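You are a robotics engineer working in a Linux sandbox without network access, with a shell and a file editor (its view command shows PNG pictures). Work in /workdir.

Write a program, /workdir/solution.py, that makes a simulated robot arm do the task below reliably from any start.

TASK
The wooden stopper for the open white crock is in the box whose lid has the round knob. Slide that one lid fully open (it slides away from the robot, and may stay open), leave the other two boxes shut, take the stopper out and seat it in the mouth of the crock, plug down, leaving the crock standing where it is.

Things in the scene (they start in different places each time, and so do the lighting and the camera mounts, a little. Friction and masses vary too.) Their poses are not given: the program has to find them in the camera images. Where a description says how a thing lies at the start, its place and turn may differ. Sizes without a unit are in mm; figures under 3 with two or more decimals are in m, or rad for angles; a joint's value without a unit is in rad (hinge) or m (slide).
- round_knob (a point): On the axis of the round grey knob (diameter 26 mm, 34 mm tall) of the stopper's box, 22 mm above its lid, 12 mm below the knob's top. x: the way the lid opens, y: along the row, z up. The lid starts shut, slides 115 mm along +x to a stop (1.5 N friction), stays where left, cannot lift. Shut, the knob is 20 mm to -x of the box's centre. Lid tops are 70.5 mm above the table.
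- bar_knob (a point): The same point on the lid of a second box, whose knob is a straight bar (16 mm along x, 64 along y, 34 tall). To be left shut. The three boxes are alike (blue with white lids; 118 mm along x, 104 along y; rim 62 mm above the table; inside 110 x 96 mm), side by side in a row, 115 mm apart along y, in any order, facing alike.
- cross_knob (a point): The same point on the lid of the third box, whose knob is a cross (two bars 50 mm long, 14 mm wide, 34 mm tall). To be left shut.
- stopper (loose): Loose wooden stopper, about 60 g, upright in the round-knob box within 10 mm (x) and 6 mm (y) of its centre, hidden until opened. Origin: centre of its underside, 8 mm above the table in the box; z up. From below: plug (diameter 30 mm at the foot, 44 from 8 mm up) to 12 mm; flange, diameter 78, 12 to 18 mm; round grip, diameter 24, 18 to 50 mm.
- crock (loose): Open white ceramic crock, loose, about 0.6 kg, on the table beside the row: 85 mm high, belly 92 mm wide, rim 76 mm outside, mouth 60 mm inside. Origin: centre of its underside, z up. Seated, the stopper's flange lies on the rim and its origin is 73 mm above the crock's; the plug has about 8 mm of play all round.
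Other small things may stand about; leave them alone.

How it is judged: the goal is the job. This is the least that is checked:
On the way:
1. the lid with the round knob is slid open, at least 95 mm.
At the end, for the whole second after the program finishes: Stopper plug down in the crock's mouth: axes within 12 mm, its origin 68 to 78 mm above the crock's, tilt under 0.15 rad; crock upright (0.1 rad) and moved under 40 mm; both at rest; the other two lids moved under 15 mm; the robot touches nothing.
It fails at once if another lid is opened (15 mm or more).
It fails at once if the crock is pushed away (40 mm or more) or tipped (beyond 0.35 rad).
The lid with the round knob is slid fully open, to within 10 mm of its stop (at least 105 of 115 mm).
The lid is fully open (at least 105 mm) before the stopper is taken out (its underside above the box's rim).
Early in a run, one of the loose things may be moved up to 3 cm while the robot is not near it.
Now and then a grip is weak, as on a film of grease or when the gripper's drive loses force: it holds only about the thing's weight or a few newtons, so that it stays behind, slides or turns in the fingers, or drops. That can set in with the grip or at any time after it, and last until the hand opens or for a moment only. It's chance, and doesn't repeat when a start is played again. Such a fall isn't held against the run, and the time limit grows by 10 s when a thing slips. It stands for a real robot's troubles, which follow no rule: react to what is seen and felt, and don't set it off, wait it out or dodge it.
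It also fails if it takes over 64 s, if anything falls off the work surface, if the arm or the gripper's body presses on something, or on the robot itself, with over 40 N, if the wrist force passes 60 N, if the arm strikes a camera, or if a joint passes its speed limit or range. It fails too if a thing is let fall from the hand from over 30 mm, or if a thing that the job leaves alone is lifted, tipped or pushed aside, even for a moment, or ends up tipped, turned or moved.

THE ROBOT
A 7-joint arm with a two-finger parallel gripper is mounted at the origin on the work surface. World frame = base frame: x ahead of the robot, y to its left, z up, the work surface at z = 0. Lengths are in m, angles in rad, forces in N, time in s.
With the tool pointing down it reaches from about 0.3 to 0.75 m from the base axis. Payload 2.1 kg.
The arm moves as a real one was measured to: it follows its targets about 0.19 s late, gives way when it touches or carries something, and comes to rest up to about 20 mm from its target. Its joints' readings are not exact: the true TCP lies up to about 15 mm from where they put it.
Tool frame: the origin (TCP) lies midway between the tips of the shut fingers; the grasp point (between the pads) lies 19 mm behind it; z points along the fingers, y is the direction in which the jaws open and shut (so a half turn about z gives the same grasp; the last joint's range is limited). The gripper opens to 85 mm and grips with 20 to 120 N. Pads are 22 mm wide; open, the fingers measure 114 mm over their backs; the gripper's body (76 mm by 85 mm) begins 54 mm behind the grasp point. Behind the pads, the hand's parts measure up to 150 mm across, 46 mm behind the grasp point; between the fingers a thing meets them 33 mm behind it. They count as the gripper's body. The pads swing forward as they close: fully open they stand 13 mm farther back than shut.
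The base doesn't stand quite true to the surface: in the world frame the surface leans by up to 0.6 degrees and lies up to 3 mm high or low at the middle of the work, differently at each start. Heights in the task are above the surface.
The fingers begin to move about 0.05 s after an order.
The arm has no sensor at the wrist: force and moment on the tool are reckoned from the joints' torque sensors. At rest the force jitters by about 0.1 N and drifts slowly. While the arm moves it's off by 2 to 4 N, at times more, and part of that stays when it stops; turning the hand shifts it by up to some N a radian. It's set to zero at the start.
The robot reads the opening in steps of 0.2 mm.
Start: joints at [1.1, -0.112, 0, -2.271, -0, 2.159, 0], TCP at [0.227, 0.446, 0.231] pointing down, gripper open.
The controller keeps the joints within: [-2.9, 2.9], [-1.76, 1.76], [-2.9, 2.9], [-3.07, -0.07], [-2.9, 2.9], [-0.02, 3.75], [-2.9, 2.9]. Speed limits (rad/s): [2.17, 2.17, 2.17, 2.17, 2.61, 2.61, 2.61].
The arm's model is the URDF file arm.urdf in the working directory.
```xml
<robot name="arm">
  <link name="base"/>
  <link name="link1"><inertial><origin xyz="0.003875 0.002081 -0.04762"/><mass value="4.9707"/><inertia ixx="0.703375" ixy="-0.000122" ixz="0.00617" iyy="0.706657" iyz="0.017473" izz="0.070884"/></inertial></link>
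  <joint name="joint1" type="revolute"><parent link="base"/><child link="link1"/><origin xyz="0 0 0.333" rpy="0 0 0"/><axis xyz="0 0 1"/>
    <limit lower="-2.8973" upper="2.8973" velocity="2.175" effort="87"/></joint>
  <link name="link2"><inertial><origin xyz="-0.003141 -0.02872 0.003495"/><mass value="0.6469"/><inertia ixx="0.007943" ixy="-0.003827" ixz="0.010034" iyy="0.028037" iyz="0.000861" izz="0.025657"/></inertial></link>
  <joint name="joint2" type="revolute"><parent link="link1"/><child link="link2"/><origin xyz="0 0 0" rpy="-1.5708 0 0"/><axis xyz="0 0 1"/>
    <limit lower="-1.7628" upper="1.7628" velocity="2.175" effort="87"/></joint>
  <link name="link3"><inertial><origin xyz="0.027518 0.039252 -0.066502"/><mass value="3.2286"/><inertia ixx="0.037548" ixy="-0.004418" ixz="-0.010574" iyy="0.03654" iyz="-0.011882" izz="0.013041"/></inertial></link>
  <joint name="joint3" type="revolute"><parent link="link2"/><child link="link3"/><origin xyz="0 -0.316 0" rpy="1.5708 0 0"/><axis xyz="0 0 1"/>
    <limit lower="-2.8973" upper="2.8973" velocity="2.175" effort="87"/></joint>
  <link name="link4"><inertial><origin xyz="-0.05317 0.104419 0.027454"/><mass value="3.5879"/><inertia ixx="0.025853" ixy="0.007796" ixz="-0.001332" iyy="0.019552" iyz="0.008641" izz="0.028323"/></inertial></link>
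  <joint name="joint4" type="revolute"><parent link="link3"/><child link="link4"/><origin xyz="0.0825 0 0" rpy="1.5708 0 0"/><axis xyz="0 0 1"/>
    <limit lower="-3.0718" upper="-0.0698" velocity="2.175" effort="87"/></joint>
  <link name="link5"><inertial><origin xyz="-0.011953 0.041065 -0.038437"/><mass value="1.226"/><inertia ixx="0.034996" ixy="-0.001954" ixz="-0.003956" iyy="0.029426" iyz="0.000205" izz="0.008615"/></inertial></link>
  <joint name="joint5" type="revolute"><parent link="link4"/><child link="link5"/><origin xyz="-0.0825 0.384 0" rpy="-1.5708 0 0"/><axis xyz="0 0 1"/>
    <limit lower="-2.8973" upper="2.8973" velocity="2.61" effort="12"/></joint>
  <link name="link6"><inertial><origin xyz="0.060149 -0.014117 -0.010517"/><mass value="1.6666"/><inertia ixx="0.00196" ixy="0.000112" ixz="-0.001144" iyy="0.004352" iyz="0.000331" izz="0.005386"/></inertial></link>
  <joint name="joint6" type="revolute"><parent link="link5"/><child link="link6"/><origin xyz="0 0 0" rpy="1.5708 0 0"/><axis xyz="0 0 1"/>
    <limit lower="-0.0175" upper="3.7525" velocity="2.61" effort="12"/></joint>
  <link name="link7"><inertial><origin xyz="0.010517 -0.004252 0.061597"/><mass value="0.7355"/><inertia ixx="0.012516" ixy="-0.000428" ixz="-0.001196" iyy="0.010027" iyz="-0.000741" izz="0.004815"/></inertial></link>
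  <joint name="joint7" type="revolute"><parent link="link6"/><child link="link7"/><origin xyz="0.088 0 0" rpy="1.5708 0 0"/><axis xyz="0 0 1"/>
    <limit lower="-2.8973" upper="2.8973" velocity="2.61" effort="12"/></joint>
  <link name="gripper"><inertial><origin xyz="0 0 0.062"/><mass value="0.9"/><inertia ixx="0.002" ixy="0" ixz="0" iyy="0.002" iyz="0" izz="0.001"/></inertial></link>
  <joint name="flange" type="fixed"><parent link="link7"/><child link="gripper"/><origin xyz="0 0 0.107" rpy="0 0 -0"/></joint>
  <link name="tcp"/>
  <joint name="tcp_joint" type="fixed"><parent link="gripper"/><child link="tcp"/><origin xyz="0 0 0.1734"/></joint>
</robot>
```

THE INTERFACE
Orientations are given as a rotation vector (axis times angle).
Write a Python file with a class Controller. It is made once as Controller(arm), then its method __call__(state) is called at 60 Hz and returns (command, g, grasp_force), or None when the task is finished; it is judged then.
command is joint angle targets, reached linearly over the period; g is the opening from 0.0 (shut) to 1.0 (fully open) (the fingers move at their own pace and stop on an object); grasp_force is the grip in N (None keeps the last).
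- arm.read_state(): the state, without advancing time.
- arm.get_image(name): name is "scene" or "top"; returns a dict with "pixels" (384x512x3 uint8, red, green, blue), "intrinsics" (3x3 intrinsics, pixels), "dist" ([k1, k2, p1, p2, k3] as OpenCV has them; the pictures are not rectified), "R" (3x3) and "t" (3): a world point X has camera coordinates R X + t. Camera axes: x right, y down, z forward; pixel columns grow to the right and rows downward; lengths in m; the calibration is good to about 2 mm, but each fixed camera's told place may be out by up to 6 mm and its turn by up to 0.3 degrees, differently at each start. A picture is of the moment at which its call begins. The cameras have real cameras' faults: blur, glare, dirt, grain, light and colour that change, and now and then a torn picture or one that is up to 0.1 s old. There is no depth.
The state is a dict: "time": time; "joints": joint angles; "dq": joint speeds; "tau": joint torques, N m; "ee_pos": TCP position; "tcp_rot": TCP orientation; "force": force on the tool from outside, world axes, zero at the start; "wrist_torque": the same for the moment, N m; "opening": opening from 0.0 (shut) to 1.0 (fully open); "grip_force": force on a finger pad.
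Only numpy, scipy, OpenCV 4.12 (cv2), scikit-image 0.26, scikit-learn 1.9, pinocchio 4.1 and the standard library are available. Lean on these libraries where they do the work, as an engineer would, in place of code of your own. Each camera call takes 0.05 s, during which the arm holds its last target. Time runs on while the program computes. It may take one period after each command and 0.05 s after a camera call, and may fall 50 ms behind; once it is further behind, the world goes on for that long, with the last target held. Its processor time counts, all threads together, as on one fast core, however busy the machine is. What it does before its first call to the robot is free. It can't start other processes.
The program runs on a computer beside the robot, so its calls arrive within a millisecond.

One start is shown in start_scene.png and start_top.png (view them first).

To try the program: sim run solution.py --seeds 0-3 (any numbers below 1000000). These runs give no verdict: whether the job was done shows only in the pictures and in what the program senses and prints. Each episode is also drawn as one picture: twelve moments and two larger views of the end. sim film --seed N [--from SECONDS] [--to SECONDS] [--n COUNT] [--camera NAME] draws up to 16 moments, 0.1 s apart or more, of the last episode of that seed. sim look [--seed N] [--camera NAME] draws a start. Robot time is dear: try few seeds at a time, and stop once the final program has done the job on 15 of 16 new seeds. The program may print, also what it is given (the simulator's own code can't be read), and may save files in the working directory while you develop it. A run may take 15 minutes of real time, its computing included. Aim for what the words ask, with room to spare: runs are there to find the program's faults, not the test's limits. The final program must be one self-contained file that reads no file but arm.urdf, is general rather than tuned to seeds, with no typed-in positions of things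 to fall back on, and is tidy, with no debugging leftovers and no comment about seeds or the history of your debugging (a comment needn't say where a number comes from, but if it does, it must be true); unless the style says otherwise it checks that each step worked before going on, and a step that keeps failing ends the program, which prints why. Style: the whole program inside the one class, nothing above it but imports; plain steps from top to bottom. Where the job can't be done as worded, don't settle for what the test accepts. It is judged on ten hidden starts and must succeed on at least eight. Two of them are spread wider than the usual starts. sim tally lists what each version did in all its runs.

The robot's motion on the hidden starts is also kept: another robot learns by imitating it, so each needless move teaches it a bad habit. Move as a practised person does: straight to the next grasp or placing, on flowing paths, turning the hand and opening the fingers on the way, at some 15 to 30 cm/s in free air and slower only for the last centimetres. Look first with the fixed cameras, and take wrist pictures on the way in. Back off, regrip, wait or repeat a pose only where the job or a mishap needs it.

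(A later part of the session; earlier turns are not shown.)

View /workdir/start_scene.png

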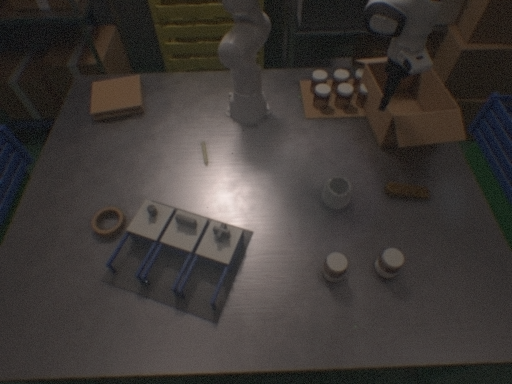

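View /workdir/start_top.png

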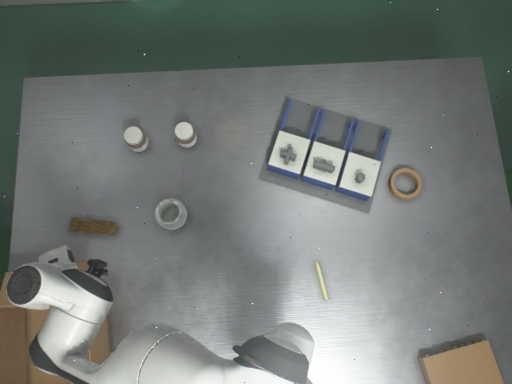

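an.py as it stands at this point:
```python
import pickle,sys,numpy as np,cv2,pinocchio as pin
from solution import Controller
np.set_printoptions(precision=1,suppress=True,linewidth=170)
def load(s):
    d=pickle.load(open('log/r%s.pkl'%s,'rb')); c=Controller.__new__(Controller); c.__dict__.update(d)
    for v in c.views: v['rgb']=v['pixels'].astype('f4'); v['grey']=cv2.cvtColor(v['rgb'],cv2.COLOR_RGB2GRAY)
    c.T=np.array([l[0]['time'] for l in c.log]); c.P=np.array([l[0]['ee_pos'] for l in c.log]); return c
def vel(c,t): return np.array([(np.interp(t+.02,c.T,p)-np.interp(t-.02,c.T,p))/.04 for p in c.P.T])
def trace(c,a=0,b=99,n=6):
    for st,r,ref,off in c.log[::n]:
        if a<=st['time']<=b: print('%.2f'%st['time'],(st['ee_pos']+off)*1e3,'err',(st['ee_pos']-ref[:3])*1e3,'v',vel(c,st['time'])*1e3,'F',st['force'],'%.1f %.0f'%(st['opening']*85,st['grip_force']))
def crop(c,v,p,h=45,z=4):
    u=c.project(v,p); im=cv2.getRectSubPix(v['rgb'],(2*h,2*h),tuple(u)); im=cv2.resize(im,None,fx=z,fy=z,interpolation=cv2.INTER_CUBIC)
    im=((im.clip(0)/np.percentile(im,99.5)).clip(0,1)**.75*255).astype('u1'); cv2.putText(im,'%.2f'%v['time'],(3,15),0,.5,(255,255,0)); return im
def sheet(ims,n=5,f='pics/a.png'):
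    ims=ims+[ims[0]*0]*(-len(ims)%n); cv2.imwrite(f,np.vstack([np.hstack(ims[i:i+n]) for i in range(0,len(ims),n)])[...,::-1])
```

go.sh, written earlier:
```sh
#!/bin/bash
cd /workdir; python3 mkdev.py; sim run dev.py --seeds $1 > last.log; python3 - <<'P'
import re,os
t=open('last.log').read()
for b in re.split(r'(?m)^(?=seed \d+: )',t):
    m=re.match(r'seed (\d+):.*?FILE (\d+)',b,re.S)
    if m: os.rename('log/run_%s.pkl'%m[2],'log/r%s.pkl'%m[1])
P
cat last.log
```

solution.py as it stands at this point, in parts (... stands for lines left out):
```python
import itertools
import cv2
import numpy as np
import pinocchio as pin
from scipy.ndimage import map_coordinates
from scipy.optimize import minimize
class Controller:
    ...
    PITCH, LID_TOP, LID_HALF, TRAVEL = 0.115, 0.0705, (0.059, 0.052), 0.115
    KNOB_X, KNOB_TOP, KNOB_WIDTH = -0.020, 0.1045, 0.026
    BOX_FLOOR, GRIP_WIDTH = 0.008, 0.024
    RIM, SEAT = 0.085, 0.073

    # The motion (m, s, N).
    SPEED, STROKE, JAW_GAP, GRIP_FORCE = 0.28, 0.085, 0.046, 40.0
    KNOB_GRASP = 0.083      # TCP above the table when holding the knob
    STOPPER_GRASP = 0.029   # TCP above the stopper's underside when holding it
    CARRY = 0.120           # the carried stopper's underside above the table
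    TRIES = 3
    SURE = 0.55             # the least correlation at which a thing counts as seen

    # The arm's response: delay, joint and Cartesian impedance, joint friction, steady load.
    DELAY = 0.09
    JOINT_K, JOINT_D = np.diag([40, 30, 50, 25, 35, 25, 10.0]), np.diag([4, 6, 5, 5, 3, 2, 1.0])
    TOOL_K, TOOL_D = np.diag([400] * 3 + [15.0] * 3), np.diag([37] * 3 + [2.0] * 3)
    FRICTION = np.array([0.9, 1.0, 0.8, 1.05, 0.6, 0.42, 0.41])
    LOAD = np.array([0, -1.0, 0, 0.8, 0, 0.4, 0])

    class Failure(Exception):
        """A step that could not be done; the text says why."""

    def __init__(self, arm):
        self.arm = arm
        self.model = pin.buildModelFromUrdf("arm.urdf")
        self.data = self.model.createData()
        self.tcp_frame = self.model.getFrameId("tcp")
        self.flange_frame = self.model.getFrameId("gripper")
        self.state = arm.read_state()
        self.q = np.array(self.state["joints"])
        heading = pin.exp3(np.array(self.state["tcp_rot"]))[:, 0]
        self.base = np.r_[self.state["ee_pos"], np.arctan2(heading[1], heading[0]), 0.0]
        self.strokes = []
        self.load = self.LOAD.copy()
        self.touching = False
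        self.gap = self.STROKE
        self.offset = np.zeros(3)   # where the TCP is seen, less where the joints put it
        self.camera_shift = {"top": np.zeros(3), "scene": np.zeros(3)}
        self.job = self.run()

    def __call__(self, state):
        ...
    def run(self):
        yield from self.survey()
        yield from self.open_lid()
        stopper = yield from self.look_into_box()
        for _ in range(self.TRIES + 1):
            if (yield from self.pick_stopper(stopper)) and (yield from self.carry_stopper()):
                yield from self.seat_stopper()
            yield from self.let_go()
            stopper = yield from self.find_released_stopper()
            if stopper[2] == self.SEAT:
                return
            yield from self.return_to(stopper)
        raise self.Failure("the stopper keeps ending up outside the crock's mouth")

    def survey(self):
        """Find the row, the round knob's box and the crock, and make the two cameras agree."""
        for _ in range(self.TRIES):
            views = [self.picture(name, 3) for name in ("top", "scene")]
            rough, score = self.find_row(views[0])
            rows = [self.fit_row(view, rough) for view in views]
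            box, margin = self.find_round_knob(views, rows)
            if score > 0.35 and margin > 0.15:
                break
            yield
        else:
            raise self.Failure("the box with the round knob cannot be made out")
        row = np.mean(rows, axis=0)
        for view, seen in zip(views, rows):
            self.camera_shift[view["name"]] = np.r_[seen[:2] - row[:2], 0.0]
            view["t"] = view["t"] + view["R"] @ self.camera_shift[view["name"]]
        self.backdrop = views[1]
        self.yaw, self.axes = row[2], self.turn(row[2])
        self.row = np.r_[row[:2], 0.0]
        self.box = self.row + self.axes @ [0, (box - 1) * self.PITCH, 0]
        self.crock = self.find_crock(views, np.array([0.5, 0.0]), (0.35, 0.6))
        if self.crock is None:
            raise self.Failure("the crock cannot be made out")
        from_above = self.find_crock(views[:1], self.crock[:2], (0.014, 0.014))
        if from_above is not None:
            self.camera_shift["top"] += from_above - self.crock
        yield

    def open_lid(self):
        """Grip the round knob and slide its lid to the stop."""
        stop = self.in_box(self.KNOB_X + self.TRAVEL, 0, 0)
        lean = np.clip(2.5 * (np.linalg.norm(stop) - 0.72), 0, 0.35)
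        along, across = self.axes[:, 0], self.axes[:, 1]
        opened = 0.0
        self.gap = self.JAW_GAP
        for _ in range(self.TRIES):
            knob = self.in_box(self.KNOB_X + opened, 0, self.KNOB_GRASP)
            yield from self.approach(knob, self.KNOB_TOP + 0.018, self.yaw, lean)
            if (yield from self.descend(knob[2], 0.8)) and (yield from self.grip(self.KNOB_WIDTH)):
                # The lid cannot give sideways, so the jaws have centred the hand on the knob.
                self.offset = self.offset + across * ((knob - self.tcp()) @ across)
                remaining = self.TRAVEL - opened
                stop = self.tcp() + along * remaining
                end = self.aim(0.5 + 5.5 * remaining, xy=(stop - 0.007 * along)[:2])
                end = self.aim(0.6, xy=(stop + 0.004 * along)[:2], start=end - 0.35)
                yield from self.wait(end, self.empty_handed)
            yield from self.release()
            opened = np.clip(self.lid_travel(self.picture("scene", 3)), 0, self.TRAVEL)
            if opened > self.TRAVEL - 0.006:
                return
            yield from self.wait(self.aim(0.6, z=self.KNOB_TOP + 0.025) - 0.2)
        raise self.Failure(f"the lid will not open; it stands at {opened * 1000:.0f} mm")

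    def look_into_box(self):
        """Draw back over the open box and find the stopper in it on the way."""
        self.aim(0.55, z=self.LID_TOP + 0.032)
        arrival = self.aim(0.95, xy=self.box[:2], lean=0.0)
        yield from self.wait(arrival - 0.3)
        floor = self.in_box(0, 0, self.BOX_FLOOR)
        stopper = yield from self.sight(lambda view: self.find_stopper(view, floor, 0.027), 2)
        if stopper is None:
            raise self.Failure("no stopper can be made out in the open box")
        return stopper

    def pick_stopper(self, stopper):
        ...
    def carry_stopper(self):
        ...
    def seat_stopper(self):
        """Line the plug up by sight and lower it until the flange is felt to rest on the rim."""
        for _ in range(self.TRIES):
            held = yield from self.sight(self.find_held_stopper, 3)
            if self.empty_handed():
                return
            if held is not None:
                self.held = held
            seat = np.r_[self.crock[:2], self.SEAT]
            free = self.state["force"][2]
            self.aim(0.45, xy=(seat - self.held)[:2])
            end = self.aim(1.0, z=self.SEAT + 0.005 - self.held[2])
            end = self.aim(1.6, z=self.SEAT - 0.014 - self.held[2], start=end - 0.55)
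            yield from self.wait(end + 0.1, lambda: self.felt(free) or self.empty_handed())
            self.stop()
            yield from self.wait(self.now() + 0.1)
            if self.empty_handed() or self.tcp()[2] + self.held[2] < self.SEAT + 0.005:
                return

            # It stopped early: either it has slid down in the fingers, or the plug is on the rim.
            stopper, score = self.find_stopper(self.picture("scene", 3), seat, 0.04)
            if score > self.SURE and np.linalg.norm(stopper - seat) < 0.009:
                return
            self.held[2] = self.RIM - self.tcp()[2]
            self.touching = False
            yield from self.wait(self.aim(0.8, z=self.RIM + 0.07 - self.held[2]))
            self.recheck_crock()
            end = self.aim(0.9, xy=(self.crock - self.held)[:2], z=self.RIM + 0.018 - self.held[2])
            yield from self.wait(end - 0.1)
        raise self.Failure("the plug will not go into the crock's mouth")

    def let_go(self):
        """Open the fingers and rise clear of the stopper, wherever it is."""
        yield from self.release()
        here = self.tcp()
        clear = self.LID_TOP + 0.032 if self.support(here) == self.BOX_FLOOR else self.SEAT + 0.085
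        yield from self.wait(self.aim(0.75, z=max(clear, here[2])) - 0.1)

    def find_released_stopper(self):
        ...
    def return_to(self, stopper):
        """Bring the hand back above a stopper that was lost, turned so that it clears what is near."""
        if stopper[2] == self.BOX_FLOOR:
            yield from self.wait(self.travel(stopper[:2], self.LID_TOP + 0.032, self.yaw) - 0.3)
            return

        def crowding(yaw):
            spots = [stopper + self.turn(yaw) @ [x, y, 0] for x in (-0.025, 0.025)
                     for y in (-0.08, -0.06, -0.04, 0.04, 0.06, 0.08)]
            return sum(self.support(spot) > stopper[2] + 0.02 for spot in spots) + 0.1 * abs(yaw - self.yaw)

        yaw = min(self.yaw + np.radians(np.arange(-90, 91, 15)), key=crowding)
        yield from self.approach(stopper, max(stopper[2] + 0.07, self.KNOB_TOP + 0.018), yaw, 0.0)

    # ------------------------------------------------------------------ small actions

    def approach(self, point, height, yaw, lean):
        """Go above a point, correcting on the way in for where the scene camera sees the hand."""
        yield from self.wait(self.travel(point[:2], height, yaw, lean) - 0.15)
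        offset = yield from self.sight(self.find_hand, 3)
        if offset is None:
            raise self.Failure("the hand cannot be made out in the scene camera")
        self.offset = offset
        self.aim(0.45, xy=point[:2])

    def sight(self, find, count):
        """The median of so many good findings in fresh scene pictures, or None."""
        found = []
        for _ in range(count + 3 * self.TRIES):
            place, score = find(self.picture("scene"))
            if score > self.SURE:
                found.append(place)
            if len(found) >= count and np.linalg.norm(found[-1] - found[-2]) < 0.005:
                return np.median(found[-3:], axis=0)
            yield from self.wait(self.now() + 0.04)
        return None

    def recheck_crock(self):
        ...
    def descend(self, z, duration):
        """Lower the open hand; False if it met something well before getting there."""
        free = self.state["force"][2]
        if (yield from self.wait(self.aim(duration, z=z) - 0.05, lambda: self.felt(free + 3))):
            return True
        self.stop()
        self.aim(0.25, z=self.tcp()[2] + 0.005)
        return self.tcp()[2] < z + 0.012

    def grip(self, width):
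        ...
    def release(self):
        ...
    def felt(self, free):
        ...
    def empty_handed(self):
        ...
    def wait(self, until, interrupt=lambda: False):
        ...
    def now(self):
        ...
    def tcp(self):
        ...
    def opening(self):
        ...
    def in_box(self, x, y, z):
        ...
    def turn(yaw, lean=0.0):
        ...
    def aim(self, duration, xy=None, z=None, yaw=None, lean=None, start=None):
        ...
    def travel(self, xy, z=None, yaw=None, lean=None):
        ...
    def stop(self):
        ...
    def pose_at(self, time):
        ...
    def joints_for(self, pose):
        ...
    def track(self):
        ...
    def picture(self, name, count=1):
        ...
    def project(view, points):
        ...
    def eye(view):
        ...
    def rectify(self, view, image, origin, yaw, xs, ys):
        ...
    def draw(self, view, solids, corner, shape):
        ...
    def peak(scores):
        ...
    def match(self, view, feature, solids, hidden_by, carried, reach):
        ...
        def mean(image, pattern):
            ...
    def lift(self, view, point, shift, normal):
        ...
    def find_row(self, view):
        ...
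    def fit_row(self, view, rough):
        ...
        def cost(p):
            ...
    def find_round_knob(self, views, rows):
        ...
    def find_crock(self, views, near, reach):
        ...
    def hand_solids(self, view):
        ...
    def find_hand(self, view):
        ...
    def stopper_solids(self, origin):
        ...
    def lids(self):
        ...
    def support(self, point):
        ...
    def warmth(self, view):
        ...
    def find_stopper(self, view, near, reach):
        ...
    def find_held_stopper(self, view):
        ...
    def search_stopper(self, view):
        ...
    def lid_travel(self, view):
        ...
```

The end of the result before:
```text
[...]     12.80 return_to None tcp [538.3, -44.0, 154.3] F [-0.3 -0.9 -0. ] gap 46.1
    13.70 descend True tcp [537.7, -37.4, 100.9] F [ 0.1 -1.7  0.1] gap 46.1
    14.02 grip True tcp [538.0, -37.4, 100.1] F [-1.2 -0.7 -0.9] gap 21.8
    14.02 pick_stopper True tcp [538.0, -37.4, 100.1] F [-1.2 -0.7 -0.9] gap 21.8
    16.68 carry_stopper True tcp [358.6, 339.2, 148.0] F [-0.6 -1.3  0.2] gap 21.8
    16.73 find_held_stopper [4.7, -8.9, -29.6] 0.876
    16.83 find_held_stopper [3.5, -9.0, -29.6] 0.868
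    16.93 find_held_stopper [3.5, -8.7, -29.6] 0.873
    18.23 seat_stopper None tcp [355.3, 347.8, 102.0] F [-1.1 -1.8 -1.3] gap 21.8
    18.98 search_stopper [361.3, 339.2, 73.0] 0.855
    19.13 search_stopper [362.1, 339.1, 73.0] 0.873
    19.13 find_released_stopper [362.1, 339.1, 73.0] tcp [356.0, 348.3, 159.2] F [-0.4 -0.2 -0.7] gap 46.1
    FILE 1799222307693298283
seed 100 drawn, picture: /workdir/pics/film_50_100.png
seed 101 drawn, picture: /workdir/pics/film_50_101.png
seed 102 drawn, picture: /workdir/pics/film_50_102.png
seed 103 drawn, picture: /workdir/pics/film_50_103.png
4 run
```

```bash
cd /workdir; python3 - <<'E'
from an import *
ims=[]
c=load(100)
for n,i,a,r,t in c.ev:
    if n=='find_released_stopper': ims.append(crop(c,c.views[i],r,40,5))
for s in(102,103):
    c=load(s); ims+=[crop(c,c.views[i],r,40,5) for n,i,a,r,t in c.ev if n=='find_released_stopper']
    if s==102: trace(c,15.3,17.6)
c=load(105)
ims+=[crop(c,c.views[i],c.views[i]['tcp'],40,5) for n,i,a,r,t in c.ev if n=='find_hand'][3:]
trace(c,4.3,7.5)
sheet(ims,4)
E
```

View /workdir/pics/a.png

View /workdir/pics/film_50_100.png

```text
15.42 [581.2 298.1 140.5] err [-0.4  0.3 -0.6] v [ -4.6  -2.6 -17.2] F [1.2 0.8 0.9] 22.7 11
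15.52 [580.7 297.8 138.9] err [-0.9  0.   1.5] v [ -5.7  -3.  -17.3] F [0.9 0.6 0.7] 22.7 11
15.62 [580.3 297.3 136.5] err [-1.7 -0.   2.4] v [  3.4  -7.7 -31.7] F [0.1 1.3 1.1] 22.7 11
15.72 [581.8 296.1 132.6] err [-1.6  0.6  1.6] v [ 23.3 -17.3 -45.3] F [-0.1  1.8  1.3] 22.7 11
15.82 [584.  294.2 127.6] err [-1.   0.9  0. ] v [ 17.6 -18.  -52.6] F [ 1.3  0.1 -0.6] 22.7 11
15.92 [584.9 292.9 122.3] err [-0.8  0.5 -1.2] v [  0.7  -6.7 -52.8] F [0.8 1.3 1.5] 22.7 11
16.02 [584.7 292.6 117.4] err [-1.   0.3 -1.3] v [ -1.9  -1.  -43.8] F [-0.6  2.   0.5] 22.7 11
16.12 [584.7 292.6 113.6] err [-1.   0.2 -0.2] v [  1.3   0.6 -33.5] F [0.9 1.2 0.6] 22.7 11
16.22 [584.9 292.7 110.5] err [-0.8  0.3  1. ] v [  2.5   1.2 -29.3] F [0.4 1.3 0.1] 22.7 11
16.32 [585.1 292.8 107.6] err [-0.6  0.5  1.3] v [  1.9   1.  -29.1] F [-0.8  0.2  1.1] 22.7 11
16.42 [585.3 292.9 104.7] err [-0.4  0.5  0.7] v [  0.7   0.4 -27.6] F [ 0.3  0.4 -0. ] 22.7 11
16.52 [585.4 292.9 102.3] err [-0.3  0.6  0.1] v [  4.    1.9 -17.1] F [-0.1  0.6  1.7] 22.7 11
16.62 [585.7 293.1 101.2] err [-0.   0.7  1.1] v [ 1.4  0.7 -6.5] F [0.4 1.3 1.5] 22.9 11
16.72 [585.7 293.1 100.5] err [0.  0.8 2.5] v [ -0.1  -0.  -10.2] F [0.6 1.3 2.6] 22.9 11
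16.82 [585.7 293.1  98.9] err [-0.   0.7  3. ] v [ -1.2  -0.7 -23.3] F [-0.1  0.7  1.4] 22.9 11
16.92 [585.6 293.   96. ] err [-0.2  0.7  2.2] v [ -0.7  -0.3 -32.3] F [0.5 1.1 2.3] 22.9 11
17.02 [586.1 293.5  94.8] err [0.4 1.2 3.4] v [8.7 5.  5.1] F [-0.2  0.7  5.8] 23.0 10
17.12 [586.6 294.   96. ] err [1.  0.9 1.1] v [-0.9 -1.1 -3.1] F [0.3 0.9 3. ] 24.3 0
17.22 [586.2 293.7  94.1] err [-0.1  0.1 -1. ] v [ -4.1  -2.3 -15. ] F [0.1 1.7 0.3] 38.6 0
17.32 [586.5 293.8  94.7] err [ 0.1  0.1 -2.4] v [11.1  5.6 29.7] F [0.7 0.3 0.2] 46.1 0
17.42 [588.4 294.8 101. ] err [ 2.   1.1 -3.8] v [16.2  8.3 97.1] F [ 0.3  1.2 -2.7] 46.1 0
17.52 [588.9 295.1 114. ] err [ 2.6  1.4 -4.6] v [ -3.9  -1.9 159.8] F [-0.2 -0.2 -1.2] 46.1 0
4.36 [562.1 143.7  83. ] err [-2.4  0.5 -0. ] v [181.3 -47.6   0.8] F [-1.3 -2.5  0.2] 24.8 43
4.46 [581.5 138.9  82.8] err [-1.4  0.1 -0.2] v [215.  -44.7  -1.9] F [ 2.3 -3.8  0.5] 30.8 0
4.56 [601.9 134.6  82.6] err [ 1.9  0.  -0.4] v [177.  -41.5  -4.2] F [ 2.3 -1.5 -1.3] 38.3 0
4.66 [616.1 130.9  81.9] err [ 2.5 -0.4 -1.1] v [110.6 -30.7  -8.3] F [ 1.8 -3.1  0.8] 38.3 0
4.76 [625.1 128.6  81.3] err [ 2.2 -0.4 -1.7] v [ 70.7 -20.   -1.7] F [ 2.1 -3.6  1. ] 32.4 0
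4.86 [630.9 125.3  82.9] err [ 1.6 -2.1 -0.1] v [ 61.6 -17.   18. ] F [ 1.5 -4.2 -0.7] 17.5 0
5.11 [639.3 125.6  81.7] err [ 2.3  0.1 -1.3] v [ 11.8   2.4 -15.7] F [ 1.7 -2.7  0.1] 28.3 0
5.21 [640.  125.8  80.8] err [ 3.   0.3 -2.3] v [-3.4 -0.7 -0.9] F [ 1.  -4.5  0.7] 43.2 0
5.31 [639.7 125.8  82.9] err [ 2.7  0.3 -2.9] v [-4.4 -0.9 51.1] F [ 2.5 -3.7  0.1] 46.1 0
5.41 [639.3 125.7  91.9] err [ 2.2  0.2 -3.6] v [ -3.2  -0.7 127.5] F [ 1.4 -3.6 -1.6] 46.1 0
5.51 [639.1 125.6 107. ] err [ 2.1  0.2 -3.4] v [ -0.7  -0.3 159.8] F [ 2.6 -2.6 -1.8] 46.1 0
5.61 [638.9 125.6 121.2] err [ 1.9  0.1 -1.9] v [ -5.4  -1.1 112.5] F [ 2.5 -2.5  0.9] 46.1 0
5.71 [637.7 125.4 128.5] err [ 1.8 -0.4 -0.1] v [-19.6  -2.1  32.9] F [ 3.  -2.6  0.2] 46.1 0
5.81 [632.8 125.3 128.7] err [ 1.1 -1.5  0.7] v [-80.4   4.  -18.1] F [ 3.6 -3.8  0.3] 46.1 0
5.91 [622.9 126.7 126.1] err [-0.5 -2.2  0.1] v [-105.4   26.1  -30. ] F [ 2.6 -3.6  0.4] 46.1 0
6.01 [612.2 130.3 123.2] err [ 0.4 -1.5 -0.8] v [-112.    42.2  -25. ] F [ 3.6 -3.3 -1.2] 46.1 0
6.11 [600.2 134.4 121.4] err [ 1.3 -0.5 -1.5] v [-124.9   37.7  -10.2] F [ 4.1 -3.6 -0.2] 46.1 0
6.21 [588.2 137.4 121.2] err [ 0.3 -0.3 -1.3] v [-108.    21.6    6.5] F [ 3.1 -3.  -1.3] 46.1 0
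6.36 [577.2 139.  123.1] err [-1.2 -1.1  0.6] v [-33.4  -1.1  13.3] F [ 2.2 -3.6 -0.2] 46.1 0
6.56 [581.2 133.8 119.9] err [-1.3 -1.8  1.7] v [-0.2  0.9  0. ] F [ 3.8 -3.5 -0.7] 46.1 0
6.66 [581.1 133.9 119.9] err [-1.3 -1.8  1.7] v [-1.6  2.6 -1.2] F [ 4.2 -4.1 -0.9] 46.1 0
6.76 [580.4 134.8 118.9] err [-1.1 -1.8  2. ] v [-16.2  16.  -24.4] F [ 4.3 -3.2  0.9] 46.1 0
6.86 [578.  137.1 114.6] err [-1.1 -1.4  1.9] v [-26.8  27.  -62.1] F [ 1.9 -3.3  0.9] 46.1 0
6.96 [575.8 139.4 106.8] err [-1.4 -0.7  1.3] v [-14.2  15.1 -89.2] F [ 2.8 -2.4 -0.7] 46.1 0
7.06 [575.4 140.   97.7] err [-1.3 -0.6  0.8] v [  4.4   1.2 -87.2] F [ 1.4 -2.8  1.1] 46.1 0
7.16 [576.  140.1  90. ] err [-0.6 -0.4  0.7] v [  6.5   1.6 -64.2] F [ 2.4 -3.8  0.8] 46.1 0
7.26 [576.5 140.2  85.1] err [-0.2 -0.3  0.4] v [  1.9   0.5 -33. ] F [ 1.3 -3.6  0.8] 46.1 0
7.36 [576.4 140.2  83.4] err [-0.3 -0.3  0.3] v [-1.2 -0.3 -3.1] F [ 1.7 -3.9  0.8] 42.5 0
7.46 [576.3 138.5  83.5] err [-0.4 -2.1  0.5] v [  6.6 -84.7  13.6] F [ -3.8 -15.9  10.9] 28.0 7
```

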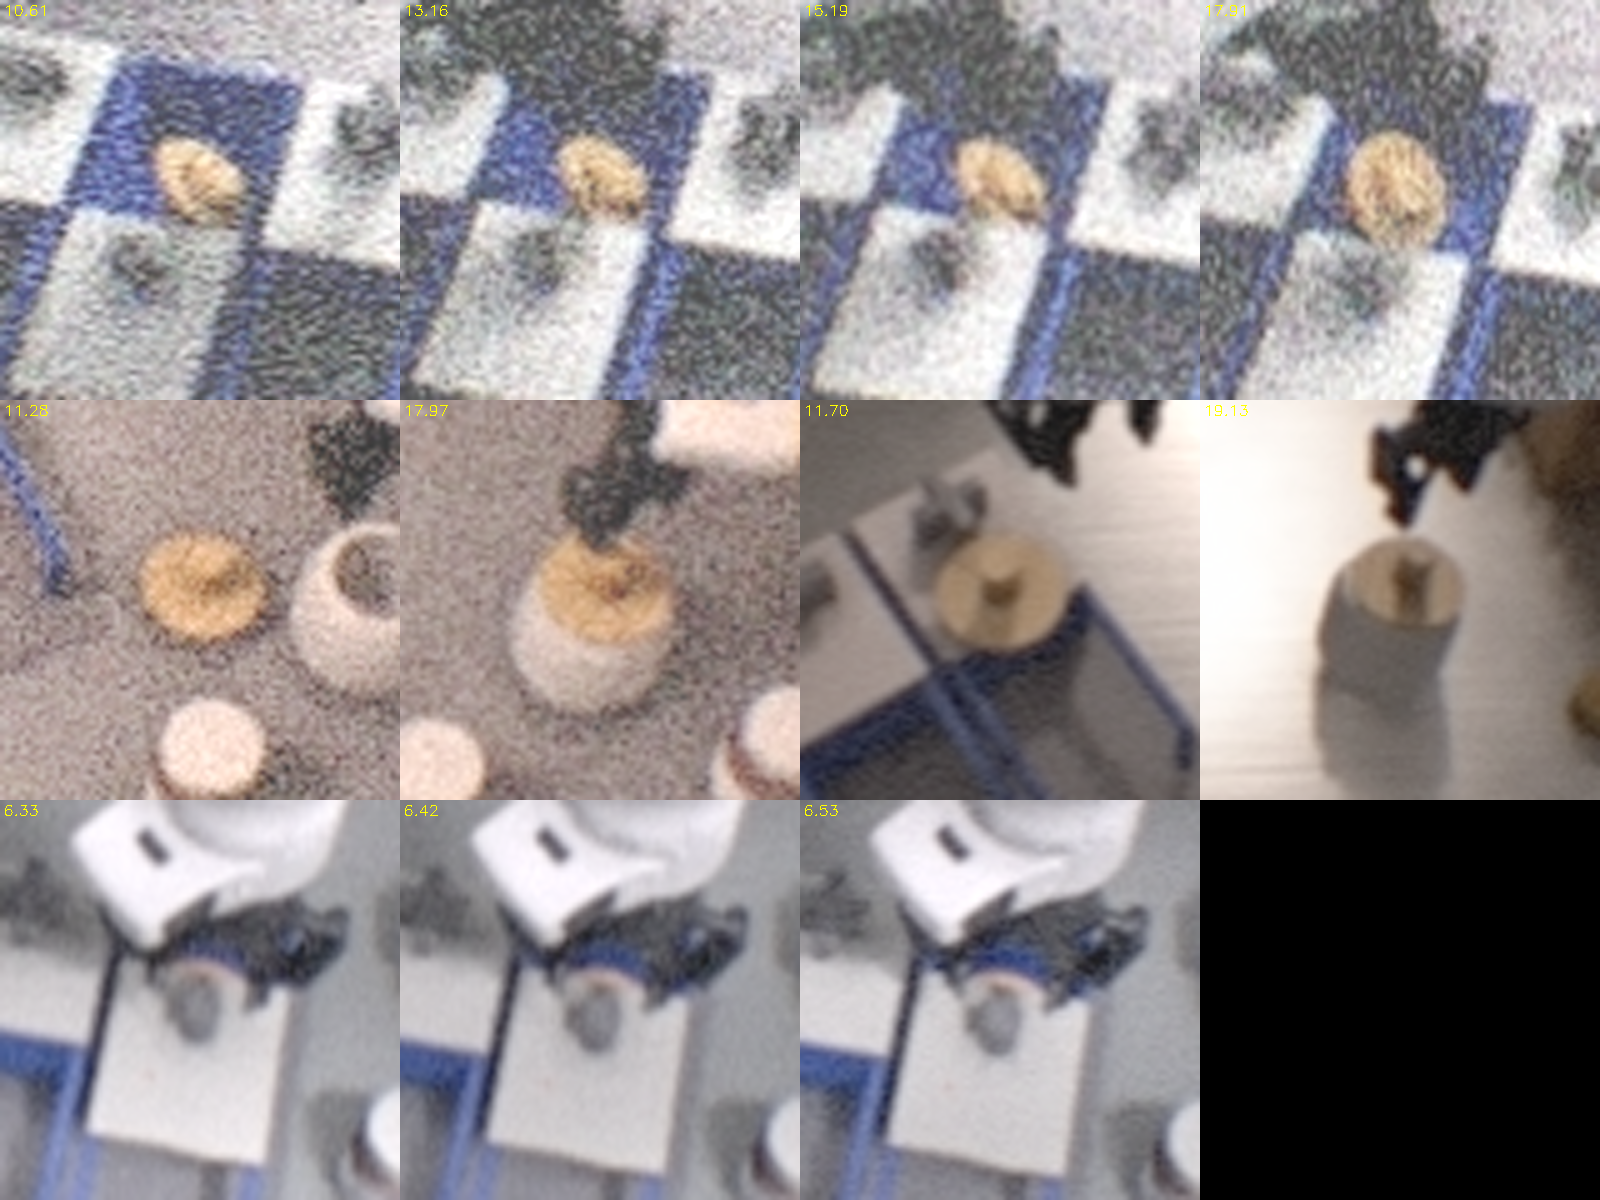

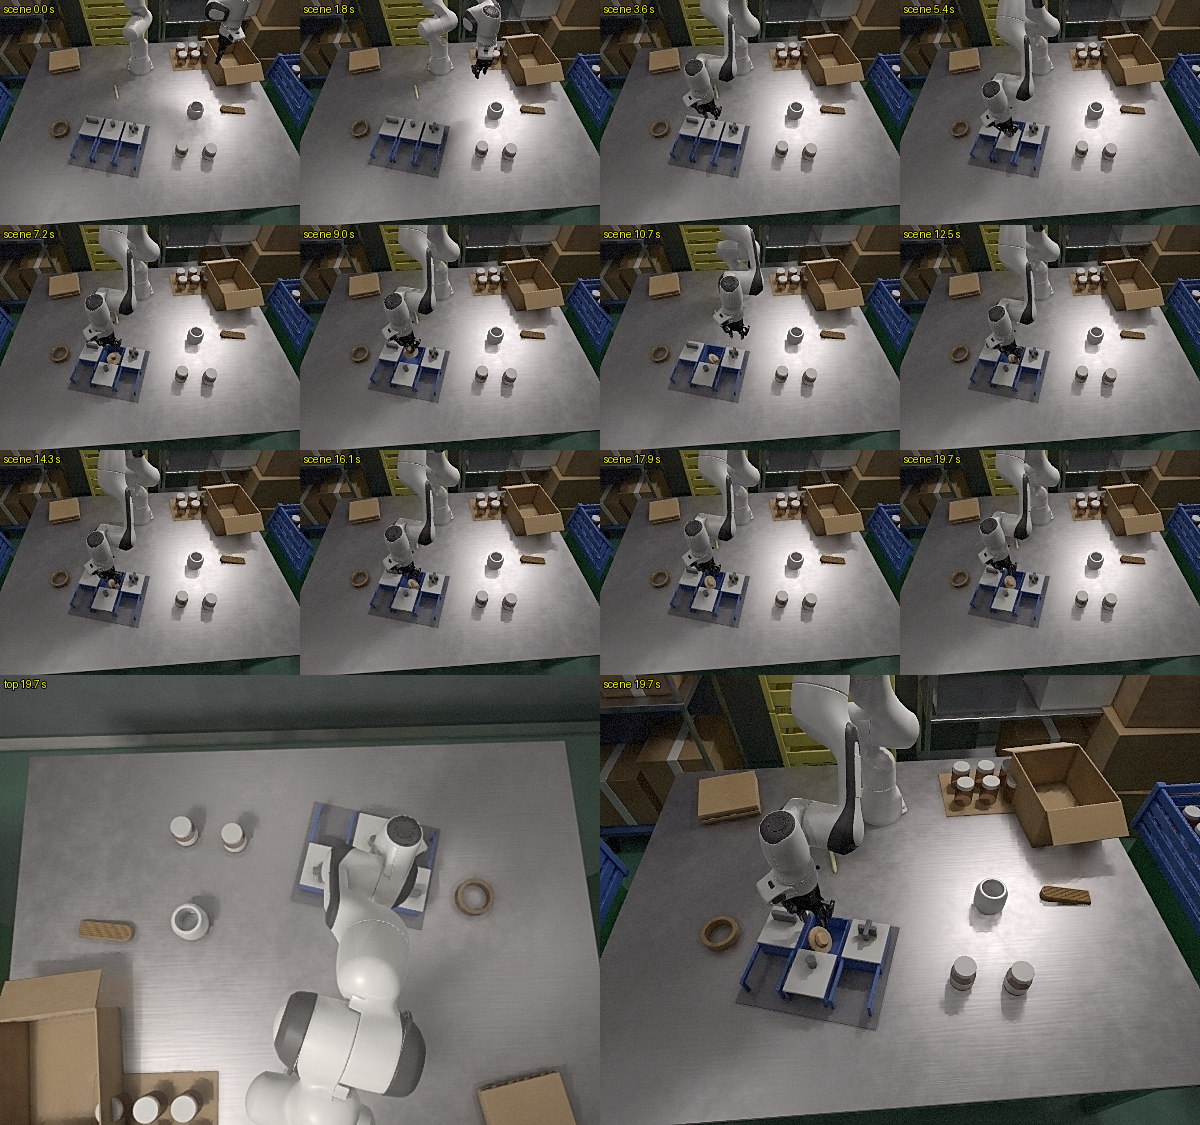

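```bash
cd /workdir; cat > cal.py <<'E'

_C=Controller
class Controller(_C):
    def run(s):
        yield from s.survey()
        yield from s.open_lid()
        k=s.in_box(.095,0,.083)
        yield from s.wait(s.aim(.8,xy=k[:2],yaw=s.yaw+np.pi/2*(1 if s.yaw<0 else -1))+.2)
        yield from s.grip(.026)
        yield from s.wait(s.aim(.5,xy=(k+.012*s.axes[:,0])[:2])+.2)
        print('CAL x (believed - true)',((s.tcp()-k)@s.axes[:,0]*1e3).round(1),s.state['force'].round(1))
        yield from s.release(); yield from s.wait(s.now()+.3)
        f=s.state['force'][2]
        yield from s.wait(s.aim(1.6,z=.05),lambda:s.felt(f))
        print('CAL z (believed - true)',((s.tcp()[2]+.0025-.0705)*1e3).round(1),'offset',(s.offset*1e3).round(1))
        s.stop(); yield from s.wait(s.aim(.4,z=.1))
E
python3 mkdev.py; cat dev.py cal.py > calrun.py; sim run calrun.py --seeds 101,102,104,105,107,8 | grep "seed.*ran\|CAL\|Error"
```

```text
seed 101: ran (10.16 s, 0.14 s of it while the program computed)
    CAL x (believed - true) 5.9 [-6.5 -4.9  0.9]
    CAL z (believed - true) 7.6 offset [-1.4  2.6  0.7]
seed 102: ran (10.76 s, 0.16 s of it while the program computed)
    CAL x (believed - true) 4.1 [-6.6 -0.8  0.8]
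    CAL z (believed - true) 4.2 offset [-1.5  7.8  0.1]
seed 104: ran (10.51 s, 0.14 s of it while the program computed)
    CAL x (believed - true) 7.2 [-8.7 -1.3  0.5]
    CAL z (believed - true) 7.9 offset [-3.1  6.5  1.9]
seed 105: ran (9.92 s, 0.17 s of it while the program computed)
    CAL x (believed - true) 6.6 [-8.4 -1.4 -0.1]
    CAL z (believed - true) 11.8 offset [-2.   2.   1.8]
seed 107: ran (11.15 s, 0.17 s of it while the program computed)
    CAL x (believed - true) 3.3 [-7.5  3.5  1.9]
    CAL z (believed - true) 6.0 offset [-0.1  1.9 -1.7]
seed 8: ran (10.59 s, 0.16 s of it while the program computed)
    CAL x (believed - true) 5.3 [-4.7  8.9  1.4]
    CAL z (believed - true) 5.2 offset [ 1.3  1.9 -1.2]
```

```bash
cd /workdir; python3 - <<'E'
s=open('solution.py').read()
s=s.replace('''    LOAD = np.array([0, -1.0, 0, 0.8, 0, 0.4, 0])
''','''    LOAD = np.array([0, -1.0, 0, 0.8, 0, 0.4, 0])
    SAG = np.array([-0.006, 0.004, -0.007])   # the true TCP less the joints' one, on average
''')
s=s.replace('''self.offset = np.zeros(3)   # where the TCP is seen, less where the joints put it''','''self.offset = self.SAG.copy()''')
s=s.replace('''        for _ in range(self.TRIES + 1):
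            if (yield from self.pick_stopper''','''        for attempt in range(self.TRIES + 1):
            if attempt:
                yield from self.return_to(stopper)
            if (yield from self.pick_stopper''').replace('''                return
            yield from self.return_to(stopper)
''','''                return
''')
s=s.replace('''        for _ in range(self.TRIES):
            knob = self.in_box(self.KNOB_X + opened, 0, self.KNOB_GRASP)
            yield from self.approach(knob, self.KNOB_TOP + 0.018, self.yaw, lean)
''','''        for _ in range(self.TRIES):
            knob = self.in_box(self.KNOB_X + opened, 0, self.KNOB_GRASP)
            yield from self.approach(knob, self.KNOB_TOP + 0.016, self.yaw, lean, look=opened < 0.01)
''')
s=s.replace('''        yield from self.approach(stopper, max(stopper[2] + 0.07, self.KNOB_TOP + 0.018), yaw, 0.0)
''','''        height = max(stopper[2] + 0.07, self.KNOB_TOP + 0.016)
        yield from self.approach(stopper, height, yaw, 0.0, look=np.linalg.norm(stopper - self.box) > 0.16)
''')
a=s.index("    def approach("); b=s.index("    def sight(")
s=s[:a]+'''    def approach(self, point, height, yaw, lean, look):
        """Go above a point. With look, correct on the way in for where the scene camera sees the
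        hand; that needs what lies behind the hand to be as it was at the start."""
        yield from self.wait(self.travel(point[:2], height, yaw, lean) - 0.15)
        offset = (yield from self.sight(self.find_hand, 3)) if look else None
        if offset is not None:
            self.offset = offset
            self.aim(0.45, xy=point[:2])

'''+s[b:]
s=s.replace('''            self.stop()
            yield from self.wait(self.now() + 0.1)
            if self.empty_handed() or self.tcp()[2] + self.held[2] < self.SEAT + 0.005:
                return
''','''            self.stop()
            rest = self.tcp()[2]
            yield from self.wait(self.aim(0.12, z=rest + 0.0015))
            if self.empty_handed() or rest + self.held[2] < self.SEAT + 0.006:
                return
''').replace('''            self.held[2] = self.RIM - self.tcp()[2]
            self.touching = False
''','''            self.held[2] = self.RIM - rest
''').replace("SURE = 0.55","SURE = 0.6 ")
s=s.replace("self.aim(0.55, z=self.LID_TOP + 0.032)","self.aim(0.55, z=self.PEEK)").replace("self.LID_TOP + 0.032","self.PEEK").replace('''    CARRY = 0.120 ''','''    PEEK = 0.098            # TCP above the table when looking into the open box
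    CARRY = 0.120 ''')
open('solution.py','w').write(s)
E
./go.sh 200-207 >/dev/null; python3 sm.py; grep "grip " last.log | awk '{printf "%s ",$NF}'
```

View /workdir/pics/a.png

```text
== 200 ran (14.24 s, 0.19 s of it while the program computed) {'wrist_N': 13.99, 'joint_speed': 0.34} []
   hand [-9.2 -1.  -4.6] [92. 90. 88.] final off [-10.7   0.1  -3.5] lid [116] weak 
   crock [[-1.0, 1.0], [-0.0, 0.0], [-0.0, 0.0]] held [[0.0, -7.0], [1.0, -8.0], [0.0, -7.0]] picks [True] carry [True] desc [True, True]
   seat z 74.2   end [-1.   3.2 73. ] 0.95 Fmax 22.0
== 201 ran (15.82 s, 0.16 s of it while the program computed) {'wrist_N': 8.55, 'joint_speed': 0.44} []
   hand [-9.   9.2 -6.9] [94. 94. 95.] final off [-8.9 10.3 -6.9] lid [116] weak 
   crock [[2.0, -2.0], None, [0.0, 0.0], [0.0, 0.0]] held [[5.0, -21.0], [4.0, -15.0], [4.0, -17.0]] picks [True] carry [True] desc [True, True]
   seat z 79.4   end [-6.8  6.3 73. ] 0.94 Fmax 11.0
== 202 ran (15.37 s, 0.14 s of it while the program computed) {'wrist_N': 6.87, 'joint_speed': 0.46} []
   hand [-6.1  5.6 -7.3] [93. 92. 92.] final off [-6.   6.1 -7.3] lid [115] weak 
   crock [[0.0, 4.0], [0.0, 0.0], [0.0, 0.0]] held [[1.0, -16.0], [1.0, -16.0], [-0.0, -15.0]] picks [True] carry [True] desc [True, True]
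   seat z 75.9   end [-0.6  2.  73. ] 0.92 Fmax 11.0
== 203 ran (14.05 s, 0.2 s of it while the program computed) {'wrist_N': 11.23, 'joint_speed': 0.34} []
   hand [-4.   8.4 -8.9] [87. 88. 88.] final off [-5.4  5.  -8.7] lid [117] weak 
   crock [[-2.0, 0.0], [0.0, 0.0], [0.0, 0.0]] held [[5.0, -7.0], [6.0, -8.0], [8.0, -10.0]] picks [True] carry [True] desc [True, True]
   seat z 74.9   end [-3.3  3.4 73. ] 0.95 Fmax 22.0
== 204 ran (15.11 s, 0.16 s of it while the program computed) {'wrist_N': 7.95, 'joint_speed': 0.42} []
   hand [-3.4  5.6 -9.3] [88. 87. 88.] final off [-4.3  4.2 -9.1] lid [115] weak 
   crock [[2.0, -1.0], [-0.0, 0.0], [0.0, 1.0]] held [[-0.0, -8.0], [-1.0, -8.0], [-0.0, -8.0]] picks [True] carry [True] desc [True, True]
   seat z 75.9   end [-2.5  1.7 73. ] 0.97 Fmax 15.0
== 205 ran (15.2 s, 0.13 s of it while the program computed) {'wrist_N': 6.24, 'joint_speed': 0.37} []
   hand [-11.1   7.9  -4.4] [93. 94. 94.] final off [-9.3  8.8 -5.7] lid [116] weak 
   crock [[4.0, -3.0], [-0.0, 0.0], [-0.0, 0.0]] held [[-1.0, -6.0], [-2.0, -6.0], [-1.0, -7.0]] picks [True] carry [True] desc [True, True]
   seat z 74.4   end [-2.   1.5 73. ] 0.97 Fmax 12.0
== 206 ran (18.81 s, 0.17 s of it while the program computed) {'wrist_N': 8.89, 'joint_speed': 0.38} []
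   hand [-8.7  8.5 -6.5] [90. 91. 91.] final off [-8.9  8.8 -6.4] lid [115] weak (np.float64(4.9), 25, np.float64(4.0))
   crock [[-2.0, -0.0], [-0.0, 0.0], [-0.0, 0.0], [-0.0, 0.0]] held [[3.0, -16.0], [1.0, -16.0], [2.0, -15.0]] picks [True, True] carry [False, True] desc [True, True, True]
   seat z 73.8   end [ 1.5  3.4 73. ] 0.89 Fmax 21.0
== 207 ran (15.37 s, 0.17 s of it while the program computed) {'wrist_N': 12.38, 'joint_speed': 0.39} []
   hand [-11.5   8.8  -4.5] [93. 93. 93.] final off [-11.4   6.6  -4.5] lid [115] weak 
   crock [[1.0, -1.0], [-0.0, 0.0], [-0.0, 0.0]] held [[0.0, -7.0], [-0.0, -7.0], [-0.0, -7.0]] picks [True] carry [True] desc [True, True]
   seat z 77.0   end [-1.6  1.3 73. ] 0.97 Fmax 23.0
24.8 22.0 24.4 21.6 24.4 21.6 24.4 21.8 24.4 21.6 24.6 21.8 24.4 21.8 21.8 24.6 22.0
```

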